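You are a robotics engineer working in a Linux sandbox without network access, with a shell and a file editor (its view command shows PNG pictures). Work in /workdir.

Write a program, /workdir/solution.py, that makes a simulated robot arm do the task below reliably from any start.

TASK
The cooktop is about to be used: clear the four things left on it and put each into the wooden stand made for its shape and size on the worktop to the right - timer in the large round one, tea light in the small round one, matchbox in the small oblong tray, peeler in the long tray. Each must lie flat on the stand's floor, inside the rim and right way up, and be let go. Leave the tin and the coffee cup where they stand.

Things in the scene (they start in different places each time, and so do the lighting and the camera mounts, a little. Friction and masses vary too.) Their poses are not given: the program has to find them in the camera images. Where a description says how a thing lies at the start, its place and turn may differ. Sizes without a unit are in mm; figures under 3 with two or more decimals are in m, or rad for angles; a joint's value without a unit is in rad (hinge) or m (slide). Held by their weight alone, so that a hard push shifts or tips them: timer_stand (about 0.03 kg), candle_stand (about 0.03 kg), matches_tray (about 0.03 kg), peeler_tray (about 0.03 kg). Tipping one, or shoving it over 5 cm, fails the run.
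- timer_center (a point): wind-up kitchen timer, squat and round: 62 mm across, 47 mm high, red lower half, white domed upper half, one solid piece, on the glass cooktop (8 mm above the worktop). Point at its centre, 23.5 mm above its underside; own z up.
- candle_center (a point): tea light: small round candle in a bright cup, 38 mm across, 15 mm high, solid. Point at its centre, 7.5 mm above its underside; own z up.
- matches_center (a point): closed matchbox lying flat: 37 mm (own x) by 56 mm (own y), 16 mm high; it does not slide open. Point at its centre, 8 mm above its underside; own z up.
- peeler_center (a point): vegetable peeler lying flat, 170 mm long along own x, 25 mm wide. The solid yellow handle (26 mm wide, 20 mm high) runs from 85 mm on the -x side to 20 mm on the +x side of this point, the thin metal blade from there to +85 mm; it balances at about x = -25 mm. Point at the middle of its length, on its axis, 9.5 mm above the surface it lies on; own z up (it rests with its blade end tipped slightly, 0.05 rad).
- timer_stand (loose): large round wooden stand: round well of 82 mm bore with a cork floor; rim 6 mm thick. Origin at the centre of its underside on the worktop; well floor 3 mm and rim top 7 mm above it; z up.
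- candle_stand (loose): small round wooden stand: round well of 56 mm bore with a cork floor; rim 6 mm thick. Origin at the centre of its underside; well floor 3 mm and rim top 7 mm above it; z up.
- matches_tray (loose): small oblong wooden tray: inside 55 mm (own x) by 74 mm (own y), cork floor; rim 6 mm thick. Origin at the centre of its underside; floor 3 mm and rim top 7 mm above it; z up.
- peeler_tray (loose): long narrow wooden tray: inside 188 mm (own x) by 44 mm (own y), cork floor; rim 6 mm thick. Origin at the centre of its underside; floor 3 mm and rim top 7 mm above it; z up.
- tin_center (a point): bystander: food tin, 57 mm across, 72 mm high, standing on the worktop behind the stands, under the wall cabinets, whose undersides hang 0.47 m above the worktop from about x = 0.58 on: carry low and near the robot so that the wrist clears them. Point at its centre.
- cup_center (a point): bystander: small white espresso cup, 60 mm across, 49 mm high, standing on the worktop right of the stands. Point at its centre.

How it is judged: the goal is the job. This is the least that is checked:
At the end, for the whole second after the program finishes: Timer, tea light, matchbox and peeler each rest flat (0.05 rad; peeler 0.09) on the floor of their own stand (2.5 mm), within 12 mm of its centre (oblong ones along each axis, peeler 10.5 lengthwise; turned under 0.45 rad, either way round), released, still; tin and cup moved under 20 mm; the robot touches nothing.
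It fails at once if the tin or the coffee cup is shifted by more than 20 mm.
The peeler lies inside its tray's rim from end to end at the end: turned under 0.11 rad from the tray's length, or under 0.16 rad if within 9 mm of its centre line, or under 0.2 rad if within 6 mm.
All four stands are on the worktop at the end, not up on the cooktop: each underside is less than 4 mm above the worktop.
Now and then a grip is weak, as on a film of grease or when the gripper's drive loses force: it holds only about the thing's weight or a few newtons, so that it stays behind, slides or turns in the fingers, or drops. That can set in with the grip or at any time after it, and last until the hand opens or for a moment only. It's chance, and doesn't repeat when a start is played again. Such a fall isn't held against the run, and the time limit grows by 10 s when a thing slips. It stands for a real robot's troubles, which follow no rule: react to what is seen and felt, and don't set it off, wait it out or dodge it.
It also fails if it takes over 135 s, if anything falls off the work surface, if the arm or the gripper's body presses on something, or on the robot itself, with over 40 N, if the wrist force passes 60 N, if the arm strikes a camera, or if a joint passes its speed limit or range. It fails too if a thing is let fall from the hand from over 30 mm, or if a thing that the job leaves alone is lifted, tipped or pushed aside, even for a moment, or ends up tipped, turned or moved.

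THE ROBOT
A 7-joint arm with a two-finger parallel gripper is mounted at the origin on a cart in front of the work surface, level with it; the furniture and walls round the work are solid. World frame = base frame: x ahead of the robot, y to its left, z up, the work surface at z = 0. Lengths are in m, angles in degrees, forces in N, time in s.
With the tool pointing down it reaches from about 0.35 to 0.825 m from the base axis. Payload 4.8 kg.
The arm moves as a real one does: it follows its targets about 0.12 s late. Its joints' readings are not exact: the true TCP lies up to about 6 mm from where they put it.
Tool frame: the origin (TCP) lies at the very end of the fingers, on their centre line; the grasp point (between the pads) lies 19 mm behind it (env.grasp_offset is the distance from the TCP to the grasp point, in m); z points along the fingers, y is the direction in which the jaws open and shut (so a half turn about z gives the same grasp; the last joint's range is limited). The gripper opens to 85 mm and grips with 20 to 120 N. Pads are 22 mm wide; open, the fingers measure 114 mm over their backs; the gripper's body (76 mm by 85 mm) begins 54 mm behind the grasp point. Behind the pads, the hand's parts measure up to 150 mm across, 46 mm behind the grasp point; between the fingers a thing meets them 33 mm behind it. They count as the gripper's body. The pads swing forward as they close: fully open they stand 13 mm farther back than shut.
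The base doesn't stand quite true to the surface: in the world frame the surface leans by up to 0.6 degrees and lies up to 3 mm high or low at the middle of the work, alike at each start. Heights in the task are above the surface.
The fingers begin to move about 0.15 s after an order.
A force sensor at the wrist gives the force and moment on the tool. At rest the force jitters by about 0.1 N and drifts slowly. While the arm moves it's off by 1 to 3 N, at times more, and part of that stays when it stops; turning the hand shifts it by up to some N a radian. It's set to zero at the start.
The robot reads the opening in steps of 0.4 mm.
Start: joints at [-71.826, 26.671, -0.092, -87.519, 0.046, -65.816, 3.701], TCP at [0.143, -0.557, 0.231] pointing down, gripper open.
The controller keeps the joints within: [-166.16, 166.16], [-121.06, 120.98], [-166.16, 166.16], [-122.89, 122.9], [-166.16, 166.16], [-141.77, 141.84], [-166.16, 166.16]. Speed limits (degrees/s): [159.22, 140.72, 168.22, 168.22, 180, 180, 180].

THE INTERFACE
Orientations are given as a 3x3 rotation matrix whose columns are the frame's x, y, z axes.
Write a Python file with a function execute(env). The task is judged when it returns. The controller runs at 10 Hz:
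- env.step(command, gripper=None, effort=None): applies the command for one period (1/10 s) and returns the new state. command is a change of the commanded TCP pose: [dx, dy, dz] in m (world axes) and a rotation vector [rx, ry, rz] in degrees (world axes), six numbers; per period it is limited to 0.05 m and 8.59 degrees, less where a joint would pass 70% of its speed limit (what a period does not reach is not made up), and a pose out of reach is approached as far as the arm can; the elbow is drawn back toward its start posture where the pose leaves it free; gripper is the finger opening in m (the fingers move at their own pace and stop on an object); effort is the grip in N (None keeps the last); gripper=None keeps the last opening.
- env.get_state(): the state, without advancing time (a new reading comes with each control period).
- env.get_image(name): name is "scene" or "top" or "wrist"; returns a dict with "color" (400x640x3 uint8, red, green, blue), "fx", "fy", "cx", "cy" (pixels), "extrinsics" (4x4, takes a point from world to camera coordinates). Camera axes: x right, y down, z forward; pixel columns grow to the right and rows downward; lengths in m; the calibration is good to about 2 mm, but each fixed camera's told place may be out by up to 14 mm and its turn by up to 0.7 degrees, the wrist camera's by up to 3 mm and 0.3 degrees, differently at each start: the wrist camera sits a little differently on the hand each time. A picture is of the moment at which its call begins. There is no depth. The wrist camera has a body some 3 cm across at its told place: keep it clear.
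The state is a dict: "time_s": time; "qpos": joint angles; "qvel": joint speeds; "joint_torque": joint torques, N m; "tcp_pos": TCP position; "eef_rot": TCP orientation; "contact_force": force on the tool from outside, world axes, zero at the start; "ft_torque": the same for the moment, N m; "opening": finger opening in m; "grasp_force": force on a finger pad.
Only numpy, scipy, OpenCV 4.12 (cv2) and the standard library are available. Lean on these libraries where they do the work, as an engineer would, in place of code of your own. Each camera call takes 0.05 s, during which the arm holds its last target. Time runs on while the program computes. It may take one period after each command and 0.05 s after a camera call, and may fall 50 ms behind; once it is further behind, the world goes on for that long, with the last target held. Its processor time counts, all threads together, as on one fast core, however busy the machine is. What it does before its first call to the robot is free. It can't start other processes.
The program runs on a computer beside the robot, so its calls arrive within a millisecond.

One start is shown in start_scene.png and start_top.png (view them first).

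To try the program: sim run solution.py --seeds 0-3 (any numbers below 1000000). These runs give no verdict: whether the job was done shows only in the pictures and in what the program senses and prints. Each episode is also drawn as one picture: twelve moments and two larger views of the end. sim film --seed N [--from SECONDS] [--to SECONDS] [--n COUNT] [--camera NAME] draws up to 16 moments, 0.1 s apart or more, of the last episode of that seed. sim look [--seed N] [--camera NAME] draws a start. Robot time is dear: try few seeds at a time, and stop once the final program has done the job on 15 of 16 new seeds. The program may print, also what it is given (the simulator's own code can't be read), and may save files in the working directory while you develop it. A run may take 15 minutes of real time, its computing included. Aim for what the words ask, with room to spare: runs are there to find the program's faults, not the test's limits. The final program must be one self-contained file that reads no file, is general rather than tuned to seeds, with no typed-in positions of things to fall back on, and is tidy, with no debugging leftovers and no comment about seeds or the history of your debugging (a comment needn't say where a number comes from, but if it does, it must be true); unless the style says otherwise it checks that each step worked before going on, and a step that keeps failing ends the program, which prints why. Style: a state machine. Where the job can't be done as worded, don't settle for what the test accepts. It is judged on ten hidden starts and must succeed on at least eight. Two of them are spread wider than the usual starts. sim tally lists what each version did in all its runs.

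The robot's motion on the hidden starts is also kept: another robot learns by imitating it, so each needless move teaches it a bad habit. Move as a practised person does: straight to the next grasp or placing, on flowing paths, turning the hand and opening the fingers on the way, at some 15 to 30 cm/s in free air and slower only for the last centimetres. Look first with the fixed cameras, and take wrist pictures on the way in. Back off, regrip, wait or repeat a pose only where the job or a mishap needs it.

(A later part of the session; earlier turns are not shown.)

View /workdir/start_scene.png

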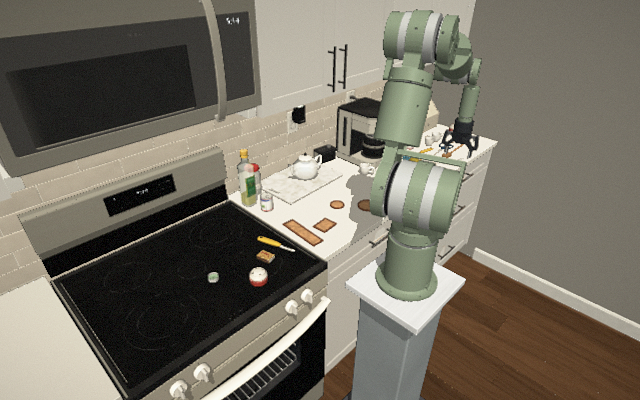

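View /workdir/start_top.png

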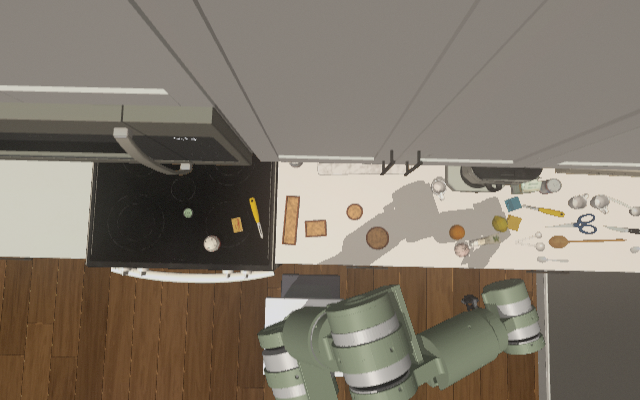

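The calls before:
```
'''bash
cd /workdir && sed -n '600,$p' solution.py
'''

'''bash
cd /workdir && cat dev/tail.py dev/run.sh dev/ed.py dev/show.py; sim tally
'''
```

```text
        if len(self.size) == 1:
            return np.hypot(x, y) - self.size[0] / 2
        c, s = np.cos(yaw), np.sin(yaw)
        return np.maximum(np.abs(c * x + s * y) - self.size[0] / 2,
                          np.abs(c * y - s * x) - self.size[1] / 2)

    def scores(self, mask):
        return fft.irfft2(self.spectra * fft.rfft2(mask.astype(np.float32)))


def largest_region(mask):
    """Convex hull of the largest broad region of a mask."""
    broad = cv2.morphologyEx(np.uint8(mask), cv2.MORPH_OPEN, np.ones((5, 5), np.uint8))
    contours = cv2.findContours(broad, cv2.RETR_EXTERNAL, cv2.CHAIN_APPROX_SIMPLE)[0]
    if not contours:
        raise Failure("the top camera does not show the cooktop and the worktop")
    hull = cv2.convexHull(max(contours, key=cv2.contourArea))
    return cv2.fillConvexPoly(np.zeros_like(broad), hull, 1) > 0


def stands_out(values, least):
    """Cells that reach `least` and half of the level nearby, which glare and shade change."""
    nearby = cv2.dilate(cv2.blur(values, (5, 5)), np.ones((11, 11), np.uint8))
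    return values > np.maximum(least, nearby / 2)


def colour_masks(view):
    """Redraw the top picture as a map; return masks by colour and the cooktop's right edge."""
    pixels = view.project(np.dstack([MAP_X, MAP_Y, np.full_like(MAP_X, 0.015)]))
    rgb = cv2.remap(view.image, pixels.astype(np.float32), None, cv2.INTER_LINEAR)
    grey = rgb.mean(axis=2)
    white = np.median(rgb[(MAP_Y < 0) & (grey >= np.percentile(grey[MAP_Y < 0], 60))], axis=0)
    red, green, blue = np.moveaxis(rgb / white, 2, 0)
    warmth = (red - blue) / (red + blue + 0.1)
    cooktop = largest_region((green < 0.33) & (warmth < 0.2) & (MAP_Y > 0))
    rows = cooktop.any(axis=1)
    border = np.median(MAP_Y[0, np.argmax(cooktop[rows], axis=1)])
    worktop = largest_region((green > 0.4) & (warmth < 0.12) & (MAP_Y < border))
    masks = {"cork": stands_out(warmth * (red > 0.2) * worktop, 0.07),
             "warm": stands_out((red - blue) * cooktop, 0.13),
             "pale": stands_out(blue * cooktop, 0.28) & (warmth < 0.15),
             "green": stands_out((green - np.maximum(red, blue)) * cooktop, 0.015)}
    return masks, border


def claim_patches(items, masks):
    """Give each item its best patch, the surest first; return each one's centre and yaw."""
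    scores = {item: item.patch.scores(masks[item.colour]) for item in items}
    best = {item: s.max(axis=0) for item, s in scores.items()}
    found = {}
    while best:
        item = max(best, key=lambda i: best[i].max())
        score = best.pop(item)
        cell = np.unravel_index(np.argmax(score), score.shape)
        if score[cell] < 0.35:
            raise Failure(f"the top camera does not show the {item.name}")
        xy, yaw = np.array([MAP_X[cell], MAP_Y[cell]]), item.patch.yaws[
            np.argmax(scores[item][:, cell[0], cell[1]])]
        found[item] = xy, yaw
        taken = item.patch.distance(MAP_X - xy[0], MAP_Y - xy[1], yaw) < 0.008
        for other in best.values():
            other[taken] = 0
    return found


def blade_side(view, handle, yaw):
    """The yaw, of the two along the handle, in which the bright narrow blade points."""
    def brightness(direction):
        strips = box(np.linspace(0.06, 0.10, 9), np.arange(-6, 7) * 0.004, (0.0,)).reshape(9, 13, 3)
        pixels = view.project(apply(pose_of(handle, turn(direction)), strips)).astype(np.float32)
        across = cv2.remap(view.image, pixels, None, cv2.INTER_LINEAR)[..., 2]
        ridge = across[:, 3:-3] - np.maximum(across[:, :-6], across[:, 6:])
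        return np.median(ridge.max(axis=1))

    return max((yaw, yaw + np.pi), key=brightness)


class Scene:
    """Everything known about the work surface."""

    def __init__(self):
        self.things = make_things()
        self.stands = [thing.stand for thing in self.things]
        self.cup = Item("cup", round_shape(0.030, [(0.003, 0.03), (0, 0.049)]))
        self.top_border = self.border = None
        self.level = 0.0    # the worktop's height as the arm's readings have it

    def survey(self, shot):
        view = View(shot)
        masks, self.top_border = colour_masks(view)
        for item, (xy, yaw) in claim_patches(self.things + self.stands, masks).items():
            pos = np.r_[xy, COOKTOP_Z * (item in self.things)]
            if item.shape.period == 2 * np.pi:
                yaw = blade_side(view, pos + 0.008 * UP, yaw)
                pos -= turn(yaw) @ HANDLE_CENTRE
            item.pose, item.top_pos = pose_of(pos, turn(yaw)), pos
            item.cov = spread([0.014, 0.014, 0.005, 0.006, 0.006, 0.05])
        self.find_cup(View(shot, zoom=2))
        self.border = self.top_border

    def find_cup(self, view):
        """The cup is the clearest ring of its size on the right part of the worktop."""
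        hsv = cv2.cvtColor(view.color, cv2.COLOR_RGB2HSV)
        not_white = np.uint8((hsv[..., 1] > 85) | (hsv[..., 2] < 70))
        view.hidden |= cv2.dilate(not_white, np.ones((7, 7), np.uint8))
        region = pose_of([0.53, -0.45, 0.0], np.eye(3))
        self.cup.pose = slide(view, self.cup.shape, region, 0.125)[1]
        self.cup.top_pos = self.cup.pose[:3, 3].copy()

    def carry_over_corrections(self):
        """Apply the top camera's error, known from what the wrist has seen, to the rest."""
        seen = [item for item in self.stands + self.things
                if item.seen_from is not None and item.top_pos is not None]
        if not seen:
            return
        places = np.array([item.top_pos for item in seen])
        errors = np.array([item.pose[:3, 3] for item in seen]) - places
        for item in self.stands + self.things + [self.cup]:
            if item.seen_from is None:
                weights = (np.linalg.norm(places - item.top_pos, axis=1) + 0.05) ** -2
                item.pose[:3, 3] = item.top_pos + np.average(errors, axis=0, weights=weights)
                item.cov = spread([0.008, 0.008, 0.005, 0.006, 0.006, 0.05])
        self.border = self.top_border + errors[:, 1].mean()
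        self.level = errors[:, 2].mean()

    def floor(self, y):
        return self.level + np.where(y > self.border - 0.02, COOKTOP_Z + 0.002, 0.0)

    def obstacles(self, ignore=None, stands=True):
        items = [t for t in self.things if t is not ignore] + (self.stands if stands else [])
        cup = self.cup.discs() + [0, 0, 0.02, 0]    # with its handle
        return np.concatenate([item.discs() for item in items] + [cup])

    def ceiling(self, spots):
        """Highest TCP height at which the wrist clears the furniture, for each spot."""
        arm = np.c_[spots[:, :3], bearing(spots) - 0.07]
        x, y = np.moveaxis(swept(arm, WRIST_SURFACE), 2, 0)
        limit = np.full(len(spots), 1.0)
        for front, right, left, underside in OVERHANGS:
            below = (x > front) & (y > right) & (y < left)
            limit = np.minimum(limit, np.where(below, underside - WRIST_SURFACE[:, 2], 1).min(axis=1))
        return limit + self.level - 0.005

    def back_row_depth(self, spots, discs):
        """How far the low parts of the hand or its load reach among the tall things."""
        low = discs[discs[:, 3] < 0.05]
        x, y = np.moveaxis(swept(spots, low), 2, 0)
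        depth = np.minimum(x + low[:, 2] - BACK_ROW_X, self.border - 0.01 - y + low[:, 2])
        return np.maximum(depth.max(axis=1), 0.0)


# ---------------------------------------------------------------- motion

def gaps_between(spots, discs, obstacles):
    """Sideways gap between each disc of the hand and each obstacle, for each spot."""
    xy = swept(spots, discs)[:, :, None] - obstacles[:, :2]
    return np.hypot(xy[..., 0], xy[..., 1]) - discs[:, 2, None] - obstacles[:, 2]


def side_clearance(spots, discs, obstacles):
    """Least sideways gap at each spot to obstacles that reach up to the hand's parts."""
    level = obstacles[:, 3] + 0.004 > spots[:, 2, None, None] + discs[:, 3, None]
    return np.where(level, gaps_between(spots, discs, obstacles), 1.0).min(axis=(1, 2))


def crowding(clearance):
    return 60 * np.maximum(0.014 - clearance, 0) + 600 * np.maximum(0.004 - clearance, 0)


def twist(spot):
    """Angle of the last joint at a spot, near enough."""
    return bearing(spot) - spot[..., 3]


def within_range(spot):
    """The spot with its yaw changed by whole turns to suit the last joint."""
    spot = spot.copy()
    spot[..., 3] = bearing(spot) - wrap(twist(spot))
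    return spot


def turning_cost(start, spots):
    angle = np.abs(twist(spots))
    turning = (np.abs(twist(spots) - twist(start)) + np.abs(spots[..., 3] - start[..., 3])) / 2
    return turning + 0.25 * angle + 100 * np.maximum(angle - MAX_TWIST, 0)


def release_opening(width):
    return min(width + 0.016, MAX_OPENING)


def placing_spot(thing, held, yaw):
    """Where the hand has the thing touch its stand's floor, centred and lined up."""
    stand = thing.stand.pose
    if thing.shape.period:
        yaw += wrap(heading(stand) - heading(tool_down(yaw) @ held[:3, :3]), np.pi)
    hanging = pose_of(np.zeros(3), tool_down(yaw)) @ held
    centre = apply(hanging, thing.shape.height / 2 * UP)
    return np.r_[stand[:2, 3] - centre[:2],
                 stand[2, 3] + STAND_FLOOR - thing.shape.lowest(hanging), yaw]


def load_discs(shape, held):
    """Discs like those of `hand_discs` for a thing in the hand."""
    hanging = pose_of(np.zeros(3), tool_down(0.0)) @ held
    radii = shape.discs[:, 2]
    centres = apply(hanging, shape.discs * [1, 1, 0])
    return np.c_[centres[:, :2], radii, centres[:, 2] - radii * np.sin(tilt_of(hanging))]


class Route:
    """A flowing path: lift, cross at the lowest safe height, and come straight down."""

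    STEPS = 60
    CORNER = 0.05

    def __init__(self, scene, start, goal, discs, obstacles, loaded):
        self.scene, self.discs, self.obstacles, self.loaded = scene, discs, obstacles, loaded
        self.start, self.goal = start, goal
        self.u = (1 - np.cos(np.linspace(0, np.pi, self.STEPS))) / 2
        self.length = max(np.linalg.norm(goal[:2] - start[:2]), 1e-4)
        bows = self.length * np.array([0, 0.05, -0.05, 0.1, -0.1, 0.15, -0.15, 0.2, -0.2, 0.28, -0.28])
        self.cost, self.crossing = min(map(self.candidate, bows), key=lambda c: c[0])

    def candidate(self, bow):
        u, chord = self.u, self.goal - self.start
        spots = self.start + u[:, None] * chord
        spots[:, :2] += np.outer(4 * u * (1 - u) * bow / self.length, [-chord[1], chord[0]])
        turned = np.clip(u / 0.9, 0, 1)
        spots[:, 3] = self.start[3] + chord[3] * (turned + turned ** 2 * (3 - 2 * turned)) / 2
        near = gaps_between(spots, self.discs, self.obstacles) < 0.013
        tops = np.where(near, self.obstacles[:, 3], -1.0).max(axis=2)
        tops = np.maximum(tops, self.scene.floor(swept(spots, self.discs)[..., 1]))
        touching = (tops - self.discs[:, 3]).max(axis=1)
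        ceiling = self.scene.ceiling(spots)
        spots[:, 2] = self.heights(touching, ceiling)

        radius = np.hypot(spots[:, 0], spots[:, 1])
        inward = np.maximum(min(EASY_RADIUS, radius[0], radius[-1]) - radius, 0)
        squeeze = np.maximum(touching + MIN_CLEARANCE - spots[:, 2], 0)
        cost = (np.linalg.norm(np.diff(spots[:, :3], axis=0), axis=1).sum() + 6 * inward.max()
                + 100 * squeeze.mean() + 30 * self.scene.back_row_depth(spots, self.discs).mean())
        if self.loaded:
            cost += 2 * spots[:, 2].mean() + 10 * np.maximum(FRONT_X - spots[:, 0], 0).mean()
        else:
            cost += 10 * np.maximum(self.glide() - spots[:, 2], 0).mean()
        return cost, spots

    def glide(self):
        """An empty hand comes down evenly from a high start."""
        return self.start[2] + self.u * (self.goal[2] + 0.05 - self.start[2]) * (self.start[2] > 0.1)

    def heights(self, touching, ceiling):
        """Height along the crossing, given where it would touch below and above."""
        def envelope(values, slope):
            return (values - slope * np.abs(along[:, None] - along)).max(axis=1)

        along = self.u * self.length
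        wanted = touching + CRUISE_CLEARANCE
        if not self.loaded:    # higher up, the wrist camera sees more
            wanted = np.maximum(np.maximum(wanted, self.scene.level + 0.06), self.glide())
        z = gaussian_filter1d(maximum_filter1d(envelope(wanted, 0.3), 5), 2, mode="nearest")
        limit = -gaussian_filter1d(maximum_filter1d(envelope(-ceiling, 0.5), 3), 1.5, mode="nearest")
        z = np.minimum(z, limit)
        corner = min(self.CORNER, self.length / 2)
        for distance, end in ((along, self.start), (self.length - along, self.goal)):
            inside = distance <= corner
            clear = np.minimum(max(end[2], touching[inside].max() + MIN_CLEARANCE), z[inside])
            z[inside] = clear + (z[inside] - clear) * np.sqrt(1 - (1 - distance[inside] / corner) ** 2)
        return z

    def timed(self):
        """One spot per period, and the indices at which the crossing begins and ends."""
        lift = np.linspace(self.start, self.crossing[0], 12)[:-1]
        descent = np.linspace(self.crossing[-1], self.goal, 12)[1:]
        spots = np.concatenate([lift, self.crossing, descent])
        moves = np.diff(spots * [1, 1, 1, TURN_LEVER], axis=0)
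        travel = np.linalg.norm(moves[:, :3], axis=1)
        lengths = np.maximum(np.maximum(travel, np.abs(moves[:, 3])), 1e-7)
        along = np.r_[0, np.cumsum(lengths)]
        even = np.linspace(0, along[-1], 200)
        path = np.column_stack([np.interp(even, along, column) for column in spots.T])
        smooth = gaussian_filter1d(path[:, :3], 0.005 / even[1], axis=0, mode="nearest")
        bend = np.linalg.norm(np.gradient(np.gradient(smooth, even, axis=0), even, axis=0), axis=1)
        limit = np.minimum(np.minimum(SPEED, np.sqrt(1.0 / (bend + 1e-6))),
                           0.035 + 3.5 * (even[-1] - even))
        limit[0] = limit[-1] = 0.0
        speed = np.sqrt((limit ** 2 + 2 * ACCELERATION * np.abs(even[:, None] - even)).min(axis=1))
        times = np.r_[0, np.cumsum(2 * even[1] / (speed[1:] + speed[:-1]))]
        ticks = np.linspace(0, times[-1], int(np.ceil(times[-1] / PERIOD)) + 1)[1:]
        reached = np.interp(ticks, times, even)
        begin, end = np.searchsorted(reached, along[[len(lift), -len(descent) - 1]])
        return (np.column_stack([np.interp(reached, even, column) for column in path.T]),
                begin, min(end, len(ticks) - 1))


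class Arm:
    """Keeps the commanded spot and turns spots into the controller's steps."""

    def __init__(self, env):
        self.env = env
        self.state = env.get_state()
        self.rot = self.state["eef_rot"]
        self.spot = np.r_[self.state["tcp_pos"], heading(self.rot)]
        self.velocity = np.zeros(4)
        self.opening = MAX_OPENING
        self.camera_shift = np.zeros(3)

    def step(self, spot=None):
        spot = self.spot if spot is None else spot
< truncated lines 311-464 >
...ef choose(self):
        """Pick the next thing and its grasp; the tall timer goes last if it can."""
        left = [thing for thing in self.scene.things if not thing.done]
        if not left:
            return self.leave
        options = []
        for thing in left:
            cost, grasp = self.best_grasp(thing)
            cost += 10 * np.linalg.norm(thing.pose[:2, 3] - self.arm.spot[:2])
            options.append((cost + 6.0 * (thing.shape.height > 0.03), thing, grasp))
        _, self.thing, self.grasp = min(options, key=lambda option: option[0])
        return self.reach

    def reach(self):
        opening = self.grasp.opening
        yaw = within_range(self.grasp_spot(self.thing, self.grasp))[3]

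        def goal():
            spot = self.grasp_spot(self.thing, self.grasp)
            return np.r_[spot[:3], yaw + wrap(spot[3] - yaw)]

        if not self.travel(goal, self.thing, hand_discs(opening, self.arm.opening), opening):
            raise Mishap("the fingers met something on the way down")
        return self.grip

    def grip(self):
        """Close, easing upward because the pads swing forward and would press the thing down."""
        arm, width = self.arm, self.grasp.width
        arm.opening = 0.0
        arm.step()
        for count in range(9):
            arm.ease_off(0.0004 if count < 4 else 0.0)
            if arm.state["grasp_force"] > FIRM_GRIP or arm.state["opening"] < width - 0.006:
                break
        self.thing.top_pos = None
        if abs(arm.state["opening"] - width) > 0.005:
            raise Mishap(f"the fingers closed to {arm.state['opening'] * 1000:.0f} mm")
        if arm.state["grasp_force"] < FIRM_GRIP:
            return self.loosen
        self.load = Load(self.thing, self.grasp, arm)
        return self.carry

    def loosen(self):
        """The grip feels weak: open where the thing lies, to grip afresh."""
        self.count_try("the grip is weak")
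        self.open_to(self.grasp.opening)
        self.arm.rise_to(self.grasp_spot(self.thing, self.grasp)[2], speed=0.02)
        return self.grip

    def carry(self):
        thing, load = self.thing, self.load
        yaw = self.best_placing(thing, load.held, load.width, self.arm.spot)[1]
        discs = np.r_[hand_discs(load.width), load_discs(thing.shape, load.held)]

        def goal():
            return placing_spot(thing, load.held, yaw) + [0, 0, RELEASE_GAP + load.doubt, 0]

        return self.set_down if self.travel(goal, thing.stand, discs, 0.0) else self.release

    def set_down(self):
        """Let the lagging arm arrive.  A thing that has slid or tipped is felt down further."""
        arm, load, unloaded = self.arm, self.load, self.arm.push
        underside = np.linalg.inv(load.held)[:3, 3] * [1, 1, 0]
        level = (self.thing.stand.pose[2, 3] + STAND_FLOOR + RELEASE_GAP
                 + apply(load.held, underside)[2])
        creep = 0.0004 if load.doubt > 0.002 else 0.0015
        while arm.spot[2] > level + 0.006 and arm.push - unloaded < TOUCH_FORCE:
            arm.step(arm.spot - [0, 0, creep, 0])
            load.feel()
        for _ in range(2):
            if arm.state["tcp_pos"][2] - arm.spot[2] > 0.003 and arm.push - unloaded < TOUCH_FORCE:
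                arm.step()
        if arm.push - unloaded >= TOUCH_FORCE:
            arm.ease_off()
        return self.release

    def release(self):
        arm, thing = self.arm, self.thing
        held, opening, self.load = self.load.held, release_opening(self.load.width), None
        self.open_to(opening)
        arm.resync()
        let_go = arm.hand @ held
        thing.pose = pose_of(np.r_[let_go[:2, 3], thing.stand.pose[2, 3] + STAND_FLOOR],
                             turn(heading(let_go)))
        thing.seen_from = arm.state["tcp_pos"]
        thing.cov = spread([0.0018, 0.0018, 0.0015, 0.03, 0.03, 0.025])
        view = arm.picture()
        if not thing.track(view, thing.seen_from):
            thing.unsettle(0.003, 0.03)
            if not thing.track(view, thing.seen_from):
                raise Mishap("it is not where it was let go")
        self.look([thing.stand], view)
        thing.done = thing.in_stand()
        if not thing.done:
            raise Mishap("it does not lie inside its stand's rim")
        return self.choose

    def search(self):
        """After a mishap: open the hand, find the thing again and see where it lies."""
        arm, thing = self.arm, self.thing
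        self.load = thing.top_pos = None
        arm.opening = max(arm.opening, self.grasp.opening)
        arm.brake()
        hint = thing.pose[:3, 3].copy()
        for sideways, height in ((None, 0.04), (0.0, 0.10), (-0.10, 0.12), (0.10, 0.12)):
            self.move_to_look(hint, sideways, height)
            view = arm.picture()
            if self.find_again(view, hint):
                for item in self.scene.things + self.scene.stands:
                    if item is not thing and np.linalg.norm(item.pose[:2, 3] - thing.pose[:2, 3]) < 0.15:
                        item.unsettle(0.005, 0.04)
                self.look([thing.stand], view)
                thing.done = thing.in_stand()
                return self.choose
        raise Failure(f"the {thing.name} is not to be found lying right way up")

    def leave(self):
        ceiling = self.scene.ceiling(self.arm.spot[None])[0]
        self.arm.rise_to(max(min(self.scene.level + 0.075, ceiling), self.arm.spot[2]))
        print(f"{self.arm.state['time_s']:.1f} s: all four things are in their stands")

    # ---- planning

    def grasp_spot(self, thing, grasp):
        relative_yaw, along, width, opening = grasp
        pos = apply(thing.pose, np.array([along, 0.0, thing.tip_height]))
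        spot = np.r_[pos, relative_yaw + (heading(thing.pose) if thing.shape.period else 0.0)]
        if thing.tries:    # where it fell, a rim or the cooktop's edge may lie under the fingers
            fingers = hand_discs(opening, width)
            fingers = fingers[fingers[:, 3] < 0.02]
            rims = np.concatenate([stand.discs() for stand in self.scene.stands])
            under = (gaps_between(spot[None], fingers, rims) < 0.003).any(axis=(0, 1))
            floor = self.scene.floor(swept(spot[None], fingers)[..., 1]).max()
            spot[2] = max(spot[2], floor + 0.001, *(rims[under, 3] + 0.002))
        spot[2] -= pad_setback(width)
        return spot

    def best_grasp(self, thing):
        obstacles = self.scene.obstacles(thing, stands=False)
        options = []
        for relative_yaw, along, width, extra in thing.grasps:
            for gap, tightness in ((0.011, 0.0), (0.007, 0.5)):
                grasp = Grasp(relative_yaw, along, width, min(width + 2 * gap, MAX_OPENING))
                spot = within_range(self.grasp_spot(thing, grasp))
                discs = hand_discs(grasp.opening, width)
                crowded = crowding(side_clearance(spot[None], discs, obstacles)[0])
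                cost = extra + tightness + crowded + turning_cost(self.arm.spot, spot)
                options.append((cost, grasp, spot))
                if not crowded:
                    break
        ranked = []
        for cost, grasp, spot in sorted(options, key=lambda option: option[0])[:4]:
            held = np.linalg.inv(pose_of(spot[:3], tool_down(spot[3]))) @ thing.pose
            ranked.append((cost + self.best_placing(thing, held, grasp.width, spot)[0], grasp))
        return min(ranked, key=lambda option: option[0])

    def best_placing(self, thing, held, width, start):
        turns = (0, np.pi) if thing.shape.period else np.radians(np.arange(-90, 90, 10))
        spots = within_range(np.array([placing_spot(thing, held, start[3] + a)
                                            for a in turns]))
        discs = hand_discs(release_opening(width))
        costs = (turning_cost(start, spots) + 30 * self.scene.back_row_depth(spots, discs)
                 + crowding(side_clearance(spots, discs, self.scene.obstacles(thing, stands=False))))
        return costs.min(), spots[np.argmin(costs), 3]

    # ---- moving and watching

    def travel(self, goal, target, discs, opening):
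        """Follow a route to `goal()`, which shifts as wrist pictures of `target` come in.

        Returns False if the hand is stopped by a touch on the way down.
        """
        arm, load, scene = self.arm, self.load, self.scene
        planned = goal()
        obstacles = scene.obstacles(ignore=load and load.thing)
        spots, begin, end = Route(scene, arm.spot, planned, discs, obstacles, bool(load)).timed()
        offset, limit = np.zeros(4), np.array([0.008, 0.008, 0.008, 0.04])
        index = since_picture = waited = 0
        unloaded = arm.push
        while index < len(spots):
            if index >= begin:
                arm.opening = opening
                offset += np.clip(0.7 * (goal() - planned - offset), -limit, limit)
            spot = spots[index] + offset
            if offset[2] > 0.004:
                spot[2] = min(spot[2], max(scene.ceiling(spot[None])[0], goal()[2], spots[index, 2]))
            arm.step(spot)
            if index < end:
                unloaded = arm.push
            elif arm.push - unloaded > TOUCH_FORCE:
                arm.ease_off()
                return False
            stirred = bool(load) and load.feel() and index >= begin
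            near = np.linalg.norm(spots[index, :2] - planned[:2]) < 0.09
            since_picture += 1
            early = index <= end or spots[index, 2] > planned[2] + 0.008
            due = index >= begin and early and since_picture >= (2 if near else 5)
            if due or stirred or waited:
                self.look([target, self.thing.stand], arm.picture())
                since_picture = 0
            if index >= end - 1 and not self.ready(target, goal() - planned - offset):
                waited += 1
                if waited < 10:
                    target.unsettle(0.002, 0.01)
                    continue
                if load:
                    raise Failure(f"the wrist camera does not show the {target.name}")
                raise Mishap("the wrist camera does not show it")
            index, waited = index + 1, 0
        return True

    def ready(self, target, shortfall):
        """Whether the target has been seen from close by and the hand is lined up with it."""
        return (target.seen_from is not None
                and np.linalg.norm(target.seen_from[:2] - self.arm.spot[:2]) < 0.1
                and np.linalg.norm(shortfall[:2]) < 0.004 and shortfall[2] < 0.003)

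    def open_to(self, opening):
        arm, unloaded = self.arm, self.arm.push
        arm.opening = opening
        for _ in range(10):
            if arm.push - unloaded > TOUCH_FORCE:
                arm.ease_off()
            else:
                arm.step()
            if arm.state["opening"] > opening - 0.003:
                return
        raise Mishap("the fingers do not open")

    def look(self, wanted, view):
        """Update from a wrist picture the load, the wanted items and whatever is still unsure."""
        scene, hand_pos = self.scene, self.arm.state["tcp_pos"]

        def track(items):
            for item in items:
                if item in wanted or item.seen_from is None or np.trace(item.cov[:2, :2]) > 0.003 ** 2:
                    item.track(view, hand_pos)

        if self.load:
            self.load.watch(view)
        track(thing for thing in scene.things if not (self.load and thing is self.thing))
        for thing in scene.things:
            view.hide(apply(thing.pose, thing.shape.points))
        track(scene.stands)
        scene.carry_over_corrections()

    def move_to_look(self, hint, sideways, height):
        """Bring the wrist camera over a place, clear of whatever may lie under the fingers."""
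        arm, scene = self.arm, self.scene
        clear = scene.level + height + self.thing.shape.height
        ceiling = scene.ceiling(arm.spot[None])[0]
        if sideways is None:
            if min(clear, ceiling) > arm.spot[2] + 0.005:
                arm.rise_to(min(clear, ceiling))
            return
        goal = np.r_[hint[0] - 0.02, hint[1] + sideways, clear, arm.spot[3]]
        goal[:2] *= max(1.0, EASY_RADIUS / np.hypot(*goal[:2]))
        while scene.ceiling(goal[None])[0] < clear:
            goal[0] -= 0.01
        route = Route(scene, arm.spot, goal, hand_discs(arm.opening), scene.obstacles(), False)
        for spot in route.timed()[0]:
            arm.step(spot)

    def find_again(self, view, hint):
        """Look for the thing all round `hint`, nearest places first."""
        thing, shape = self.thing, self.thing.shape
        for other in self.scene.things + [self.scene.cup]:
            if other is not thing:
                view.hide(apply(other.pose, other.shape.points))
        cov = spread([0.02, 0.02, 0.003, 0.06, 0.06, 0.3])
        fits = [Fit(view, shape, start, cov, Fit(view, shape, start, cov).pose)
                for start in self.guesses(view, hint)]
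        for fit in sorted(fits, key=lambda f: -f.support * np.sqrt(f.seen)):
            height = fit.pose[2, 3] - self.scene.floor(fit.pose[1, 3])
            if (fit.seen > 0.6 and fit.support > 0.65 and -0.012 < height < 0.018
                    and right_way_up(view, thing, fit.pose)):
                thing.pose, thing.seen_from = fit.pose, self.arm.state["tcp_pos"]
                thing.cov = fit.cov + spread([0.001, 0.001, 0.002, 0.02, 0.02, 0.02])
                return True
        return False

    def guesses(self, view, hint):
        """Yields rough poses for the thing: at blobs of its colour, then anywhere it is round."""
        shape, scene = self.thing.shape, self.scene

        def resting(xy, yaw=0.0):
            return pose_of(np.r_[xy[:2], scene.floor(xy[1]) + 0.001], turn(yaw))

        for centre, yaw in tinted_blobs(view, scene.floor(hint[1]) + 0.014):
            if shape.period is None:
                yield slide(view, shape, resting(centre), 0.012)[1]
            elif shape.period == np.pi:
                poses = [resting(centre, yaw + np.pi / 2 + a) for a in (-0.2, -0.1, 0, 0.1, 0.2)]
                yield best_slide(view, shape, poses, 0.015)
            else:
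                poses = [resting(centre - turn(yaw + end) @ HANDLE_CENTRE, yaw + end + a)
                         for end in (0, np.pi) for a in (-0.06, 0, 0.06)]
                yield best_slide(view, shape, poses, 0.03)
        if shape.period is None:
            steps = np.arange(-3, 4) * 0.04
            for pose in (resting(hint + offset) for offset in box(steps, steps, (0.0,))):
                if view.share_seen(shape, pose) > 0.3:
                    score, pose = slide(view, shape, pose, 0.023)
                    if score > 0.25:
                        yield pose


def execute(env):
    try:
        Job(env).run()
    except Failure as failure:
        print(f"Stopped: {failure}")
```

```text

# ---- development logging (appended to a copy of the solution)
import pickle as _pk, time as _t
_LOG=dict(steps=[],shots=[],fits=[],states=[])
_NAMES={}
_Fit0=Fit.__init__
def _fit(self,view,shape,prior,cov,start=None):
    _Fit0(self,view,shape,prior,cov,start)
    _LOG['fits'].append(dict(shot=len(_LOG['shots'])-1,name=_NAMES.get(id(shape),'?'),pose=self.pose,prior=prior,seen=self.seen,support=self.support,sig=np.sqrt(np.diag(self.cov)),held=bool(_J[0].load),cam=view.pos))
Fit.__init__=_fit
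_J=[]
class _Env:
    def __init__(s,e):s.e=e;s.st=None
    def get_state(s):s.st=s.e.get_state();return s.st
    def get_image(s,n):
        im=s.e.get_image(n);_LOG['shots'].append(dict(im,name=n,state=s.st,phase=_LOG['states'][-1][1]));return im
    def step(s,c,g=None,e=None):
        g=_inject(s,g)
        s.st=s.e.step(c,g,e);_LOG['steps'].append(dict(s.st,cmd=c,g=g,phase=_LOG['states'][-1][1],spot=_J[0].arm.spot+np.r_[c[:3],np.radians(c[5])]));return s.st
def _inject(s,g):return g
def _wrapstate(n):
    f=getattr(Job,n)
    def w(self):
        _LOG['states'].append((self.arm.state['time_s'],n,self.thing.name if self.thing else ''))
        if n=='set_down':self._exp=placing_spot(self.thing,self.load.held,self.arm.spot[3])
        if n=='release':self.held_width=self.load.width;self._sl='slip %s doubt %.1f'%((1000*difference(self.load.held,self.load.gripped)).round(1),1000*self.load.doubt) if self.load.doubt else ''
        r=f(self)
        if n=='set_down' :_LOG.setdefault('sd',[]).append('dz %.1f F %.1f'%(1000*(self.arm.state['tcp_pos'][2]-self._exp[2]),self.arm.push))
        if n=='release':
            l=np.linalg.inv(self.thing.stand.pose)@self.thing.pose
            print('  %5.1f %-9s off %5.1f %5.1f %5.1f yaw %5.1f tilt %.3f w %.1f %s'%(self.arm.state['time_s'],self.thing.name,*(1000*l[:3,3]),np.degrees(wrap(heading(l),np.pi))*bool(self.thing.shape.period),tilt_of(l),1000*self.held_width,_LOG.pop('sd','BUMP')),self._sl)
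        return r
    setattr(Job,n,w)
for _n in 'survey choose reach grip loosen carry set_down release search leave'.split():_wrapstate(_n)
def execute(env):
    j=Job(_Env(env));_J[:]=[j]
    for it in j.scene.things+j.scene.stands:_NAMES[id(it.shape)]=it.name
    try:
        try:j.run()
        except Failure as f:print('Stopped:',f)
        _LOG['end']=[env.get_image(n) for n in ('top','scene')]
    finally:
        k=int(abs(_LOG['shots'][0]['extrinsics'][0,3])*1e7);print('  log',k,[(round(s['time_s'],1),s['phase'],int(np.linalg.norm(s['contact_force']))) for s in _LOG['steps'] if np.linalg.norm(s['contact_force'])>12])
        _pk.dump(_LOG,open('/workdir/data/run/%d.pkl'%k,'wb'))
#!/bin/bash
cd /workdir; cat solution.py dev/tail.py $2 > dev/logged.py; sim run dev/logged.py --seeds $1 | tee -a data/runs.log | grep -v printed: | sed 's/(forces smoothed.*limit)//'
s=open('/workdir/solution.py').read()
def rep(a,b):
    global s
    assert s.count(a)==1,(s.count(a),a)
    s=s.replace(a,b)
def between(a,b,new):
    global s
    i=s.index(a);j=s.index(b,i);s=s[:i]+new+s[j:]
def save():open('/workdir/solution.py','w').write(s)
import sys
exec(open('/workdir/dev/common.py').read())
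L=pickle.load(open('/workdir/data/run/%s.pkl'%sys.argv[1],'rb'));t0,t1=float(sys.argv[2]),float(sys.argv[3]);mode=sys.argv[4] if len(sys.argv)>4 else 'sfi'
SH={'?':pads_shape()}
for th in make_things():SH[th.name]=th.shape;SH[th.stand.name]=th.stand.shape
ev=[]
if 's' in mode:
  for s in L['steps']:
    if t0<=s['time_s']<=t1:ev.append((s['time_s'],'%5.2f %-8s %s yaw %.0f err %s F %s op %.1f/%.0f gf %.1f'%(s['time_s'],s['phase'],(s['spot'][:3]*1000).round(1),np.degrees(s['spot'][3]),((s['tcp_pos']-s['spot'][:3])*1000).round(1),s['contact_force'].round(1),s['opening']*1000,s['g']*1000,s['grasp_force'])))
t=[]
for k,c in enumerate(L['shots']):
    tt=c['state']['time_s']
    if c['name']!='wrist' or not t0<=tt<=t1:continue
    v=View(c);v.hide_hand(pose_of(c['state']['tcp_pos'],c['state']['eef_rot']),c['state']['opening']);im=v.color[...,::-1].copy()
    for f in L['fits']:
        if f['shot']==k:
            v.pos=f['cam'];dots(im,v,SH[f['name']],f['pose'],1,(255,0,255) if f['support']>.7 else (0,0,255),16)
            if 'f' in mode:ev.append((tt+.001,'        %.2f fit %-16s %s d %s seen %.2f sup %.2f sig %s'%(tt,f['name'],(f['pose'][:3,3]*1000).round(1),(difference(f['pose'],f['prior'])*1000).round(1),f['seen'],f['support'],(f['sig'][:3]*1000).round(1))))
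    cv2.putText(im,'%.2f %s'%(tt,c['phase']),(5,20),0,.7,(0,255,0),2);t.append(im)
for e in sorted(ev,key=lambda e:e[0]):print(e[1])
if 'i' in mode:
    if len(t)>12:t=[t[i] for i in np.linspace(0,len(t)-1,12).round().astype(int)]
    sheet(t,3)
version 1, dev/probe0.py: 2 runs, on seeds 0-1; peak wrist force 0 N, highest fall 0 mm, largest shift of a thing to be left alone 0 mm
version 2, dev/probe2.py: 1 runs, on seeds 1; peak wrist force 61 N, highest fall 0 mm, largest shift of a thing to be left alone 0 mm
version 3, dev/probe2.py: 1 runs, on seeds 1; peak wrist force 20 N, highest fall 0 mm, largest shift of a thing to be left alone 0 mm
version 4, dev/probe1.py: 30 runs, on seeds 0-29; peak wrist force 0 N, highest fall 0 mm, largest shift of a thing to be left alone 0 mm
version 5, dev/probe3.py: 1 runs, on seeds 2; peak wrist force 2 N, highest fall 0 mm, largest shift of a thing to be left alone 0 mm
version 6, dev/logged.py: 1 runs, on seeds 1; peak wrist force 63 N, highest fall 0 mm, largest shift of a thing to be left alone 0 mm
version 7, dev/logged.py: 4 runs, on seeds 0-3; peak wrist force 64 N, highest fall 1 mm, largest shift of a thing to be left alone 0 mm
version 8, dev/logged.py: 6 runs, on seeds 2-7; peak wrist force 40 N, highest fall 3 mm, largest shift of a thing to be left alone 0 mm
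version 9, dev/logged.py: 4 runs, on seeds 8-11; peak wrist force 28 N, highest fall 2 mm, largest shift of a thing to be left alone 0 mm
version 10, dev/logged.py: 4 runs, on seeds 12-15; peak wrist force 53 N, highest fall 12 mm, largest shift of a thing to be left alone 0 mm
The program as it stands hasn't run.
```

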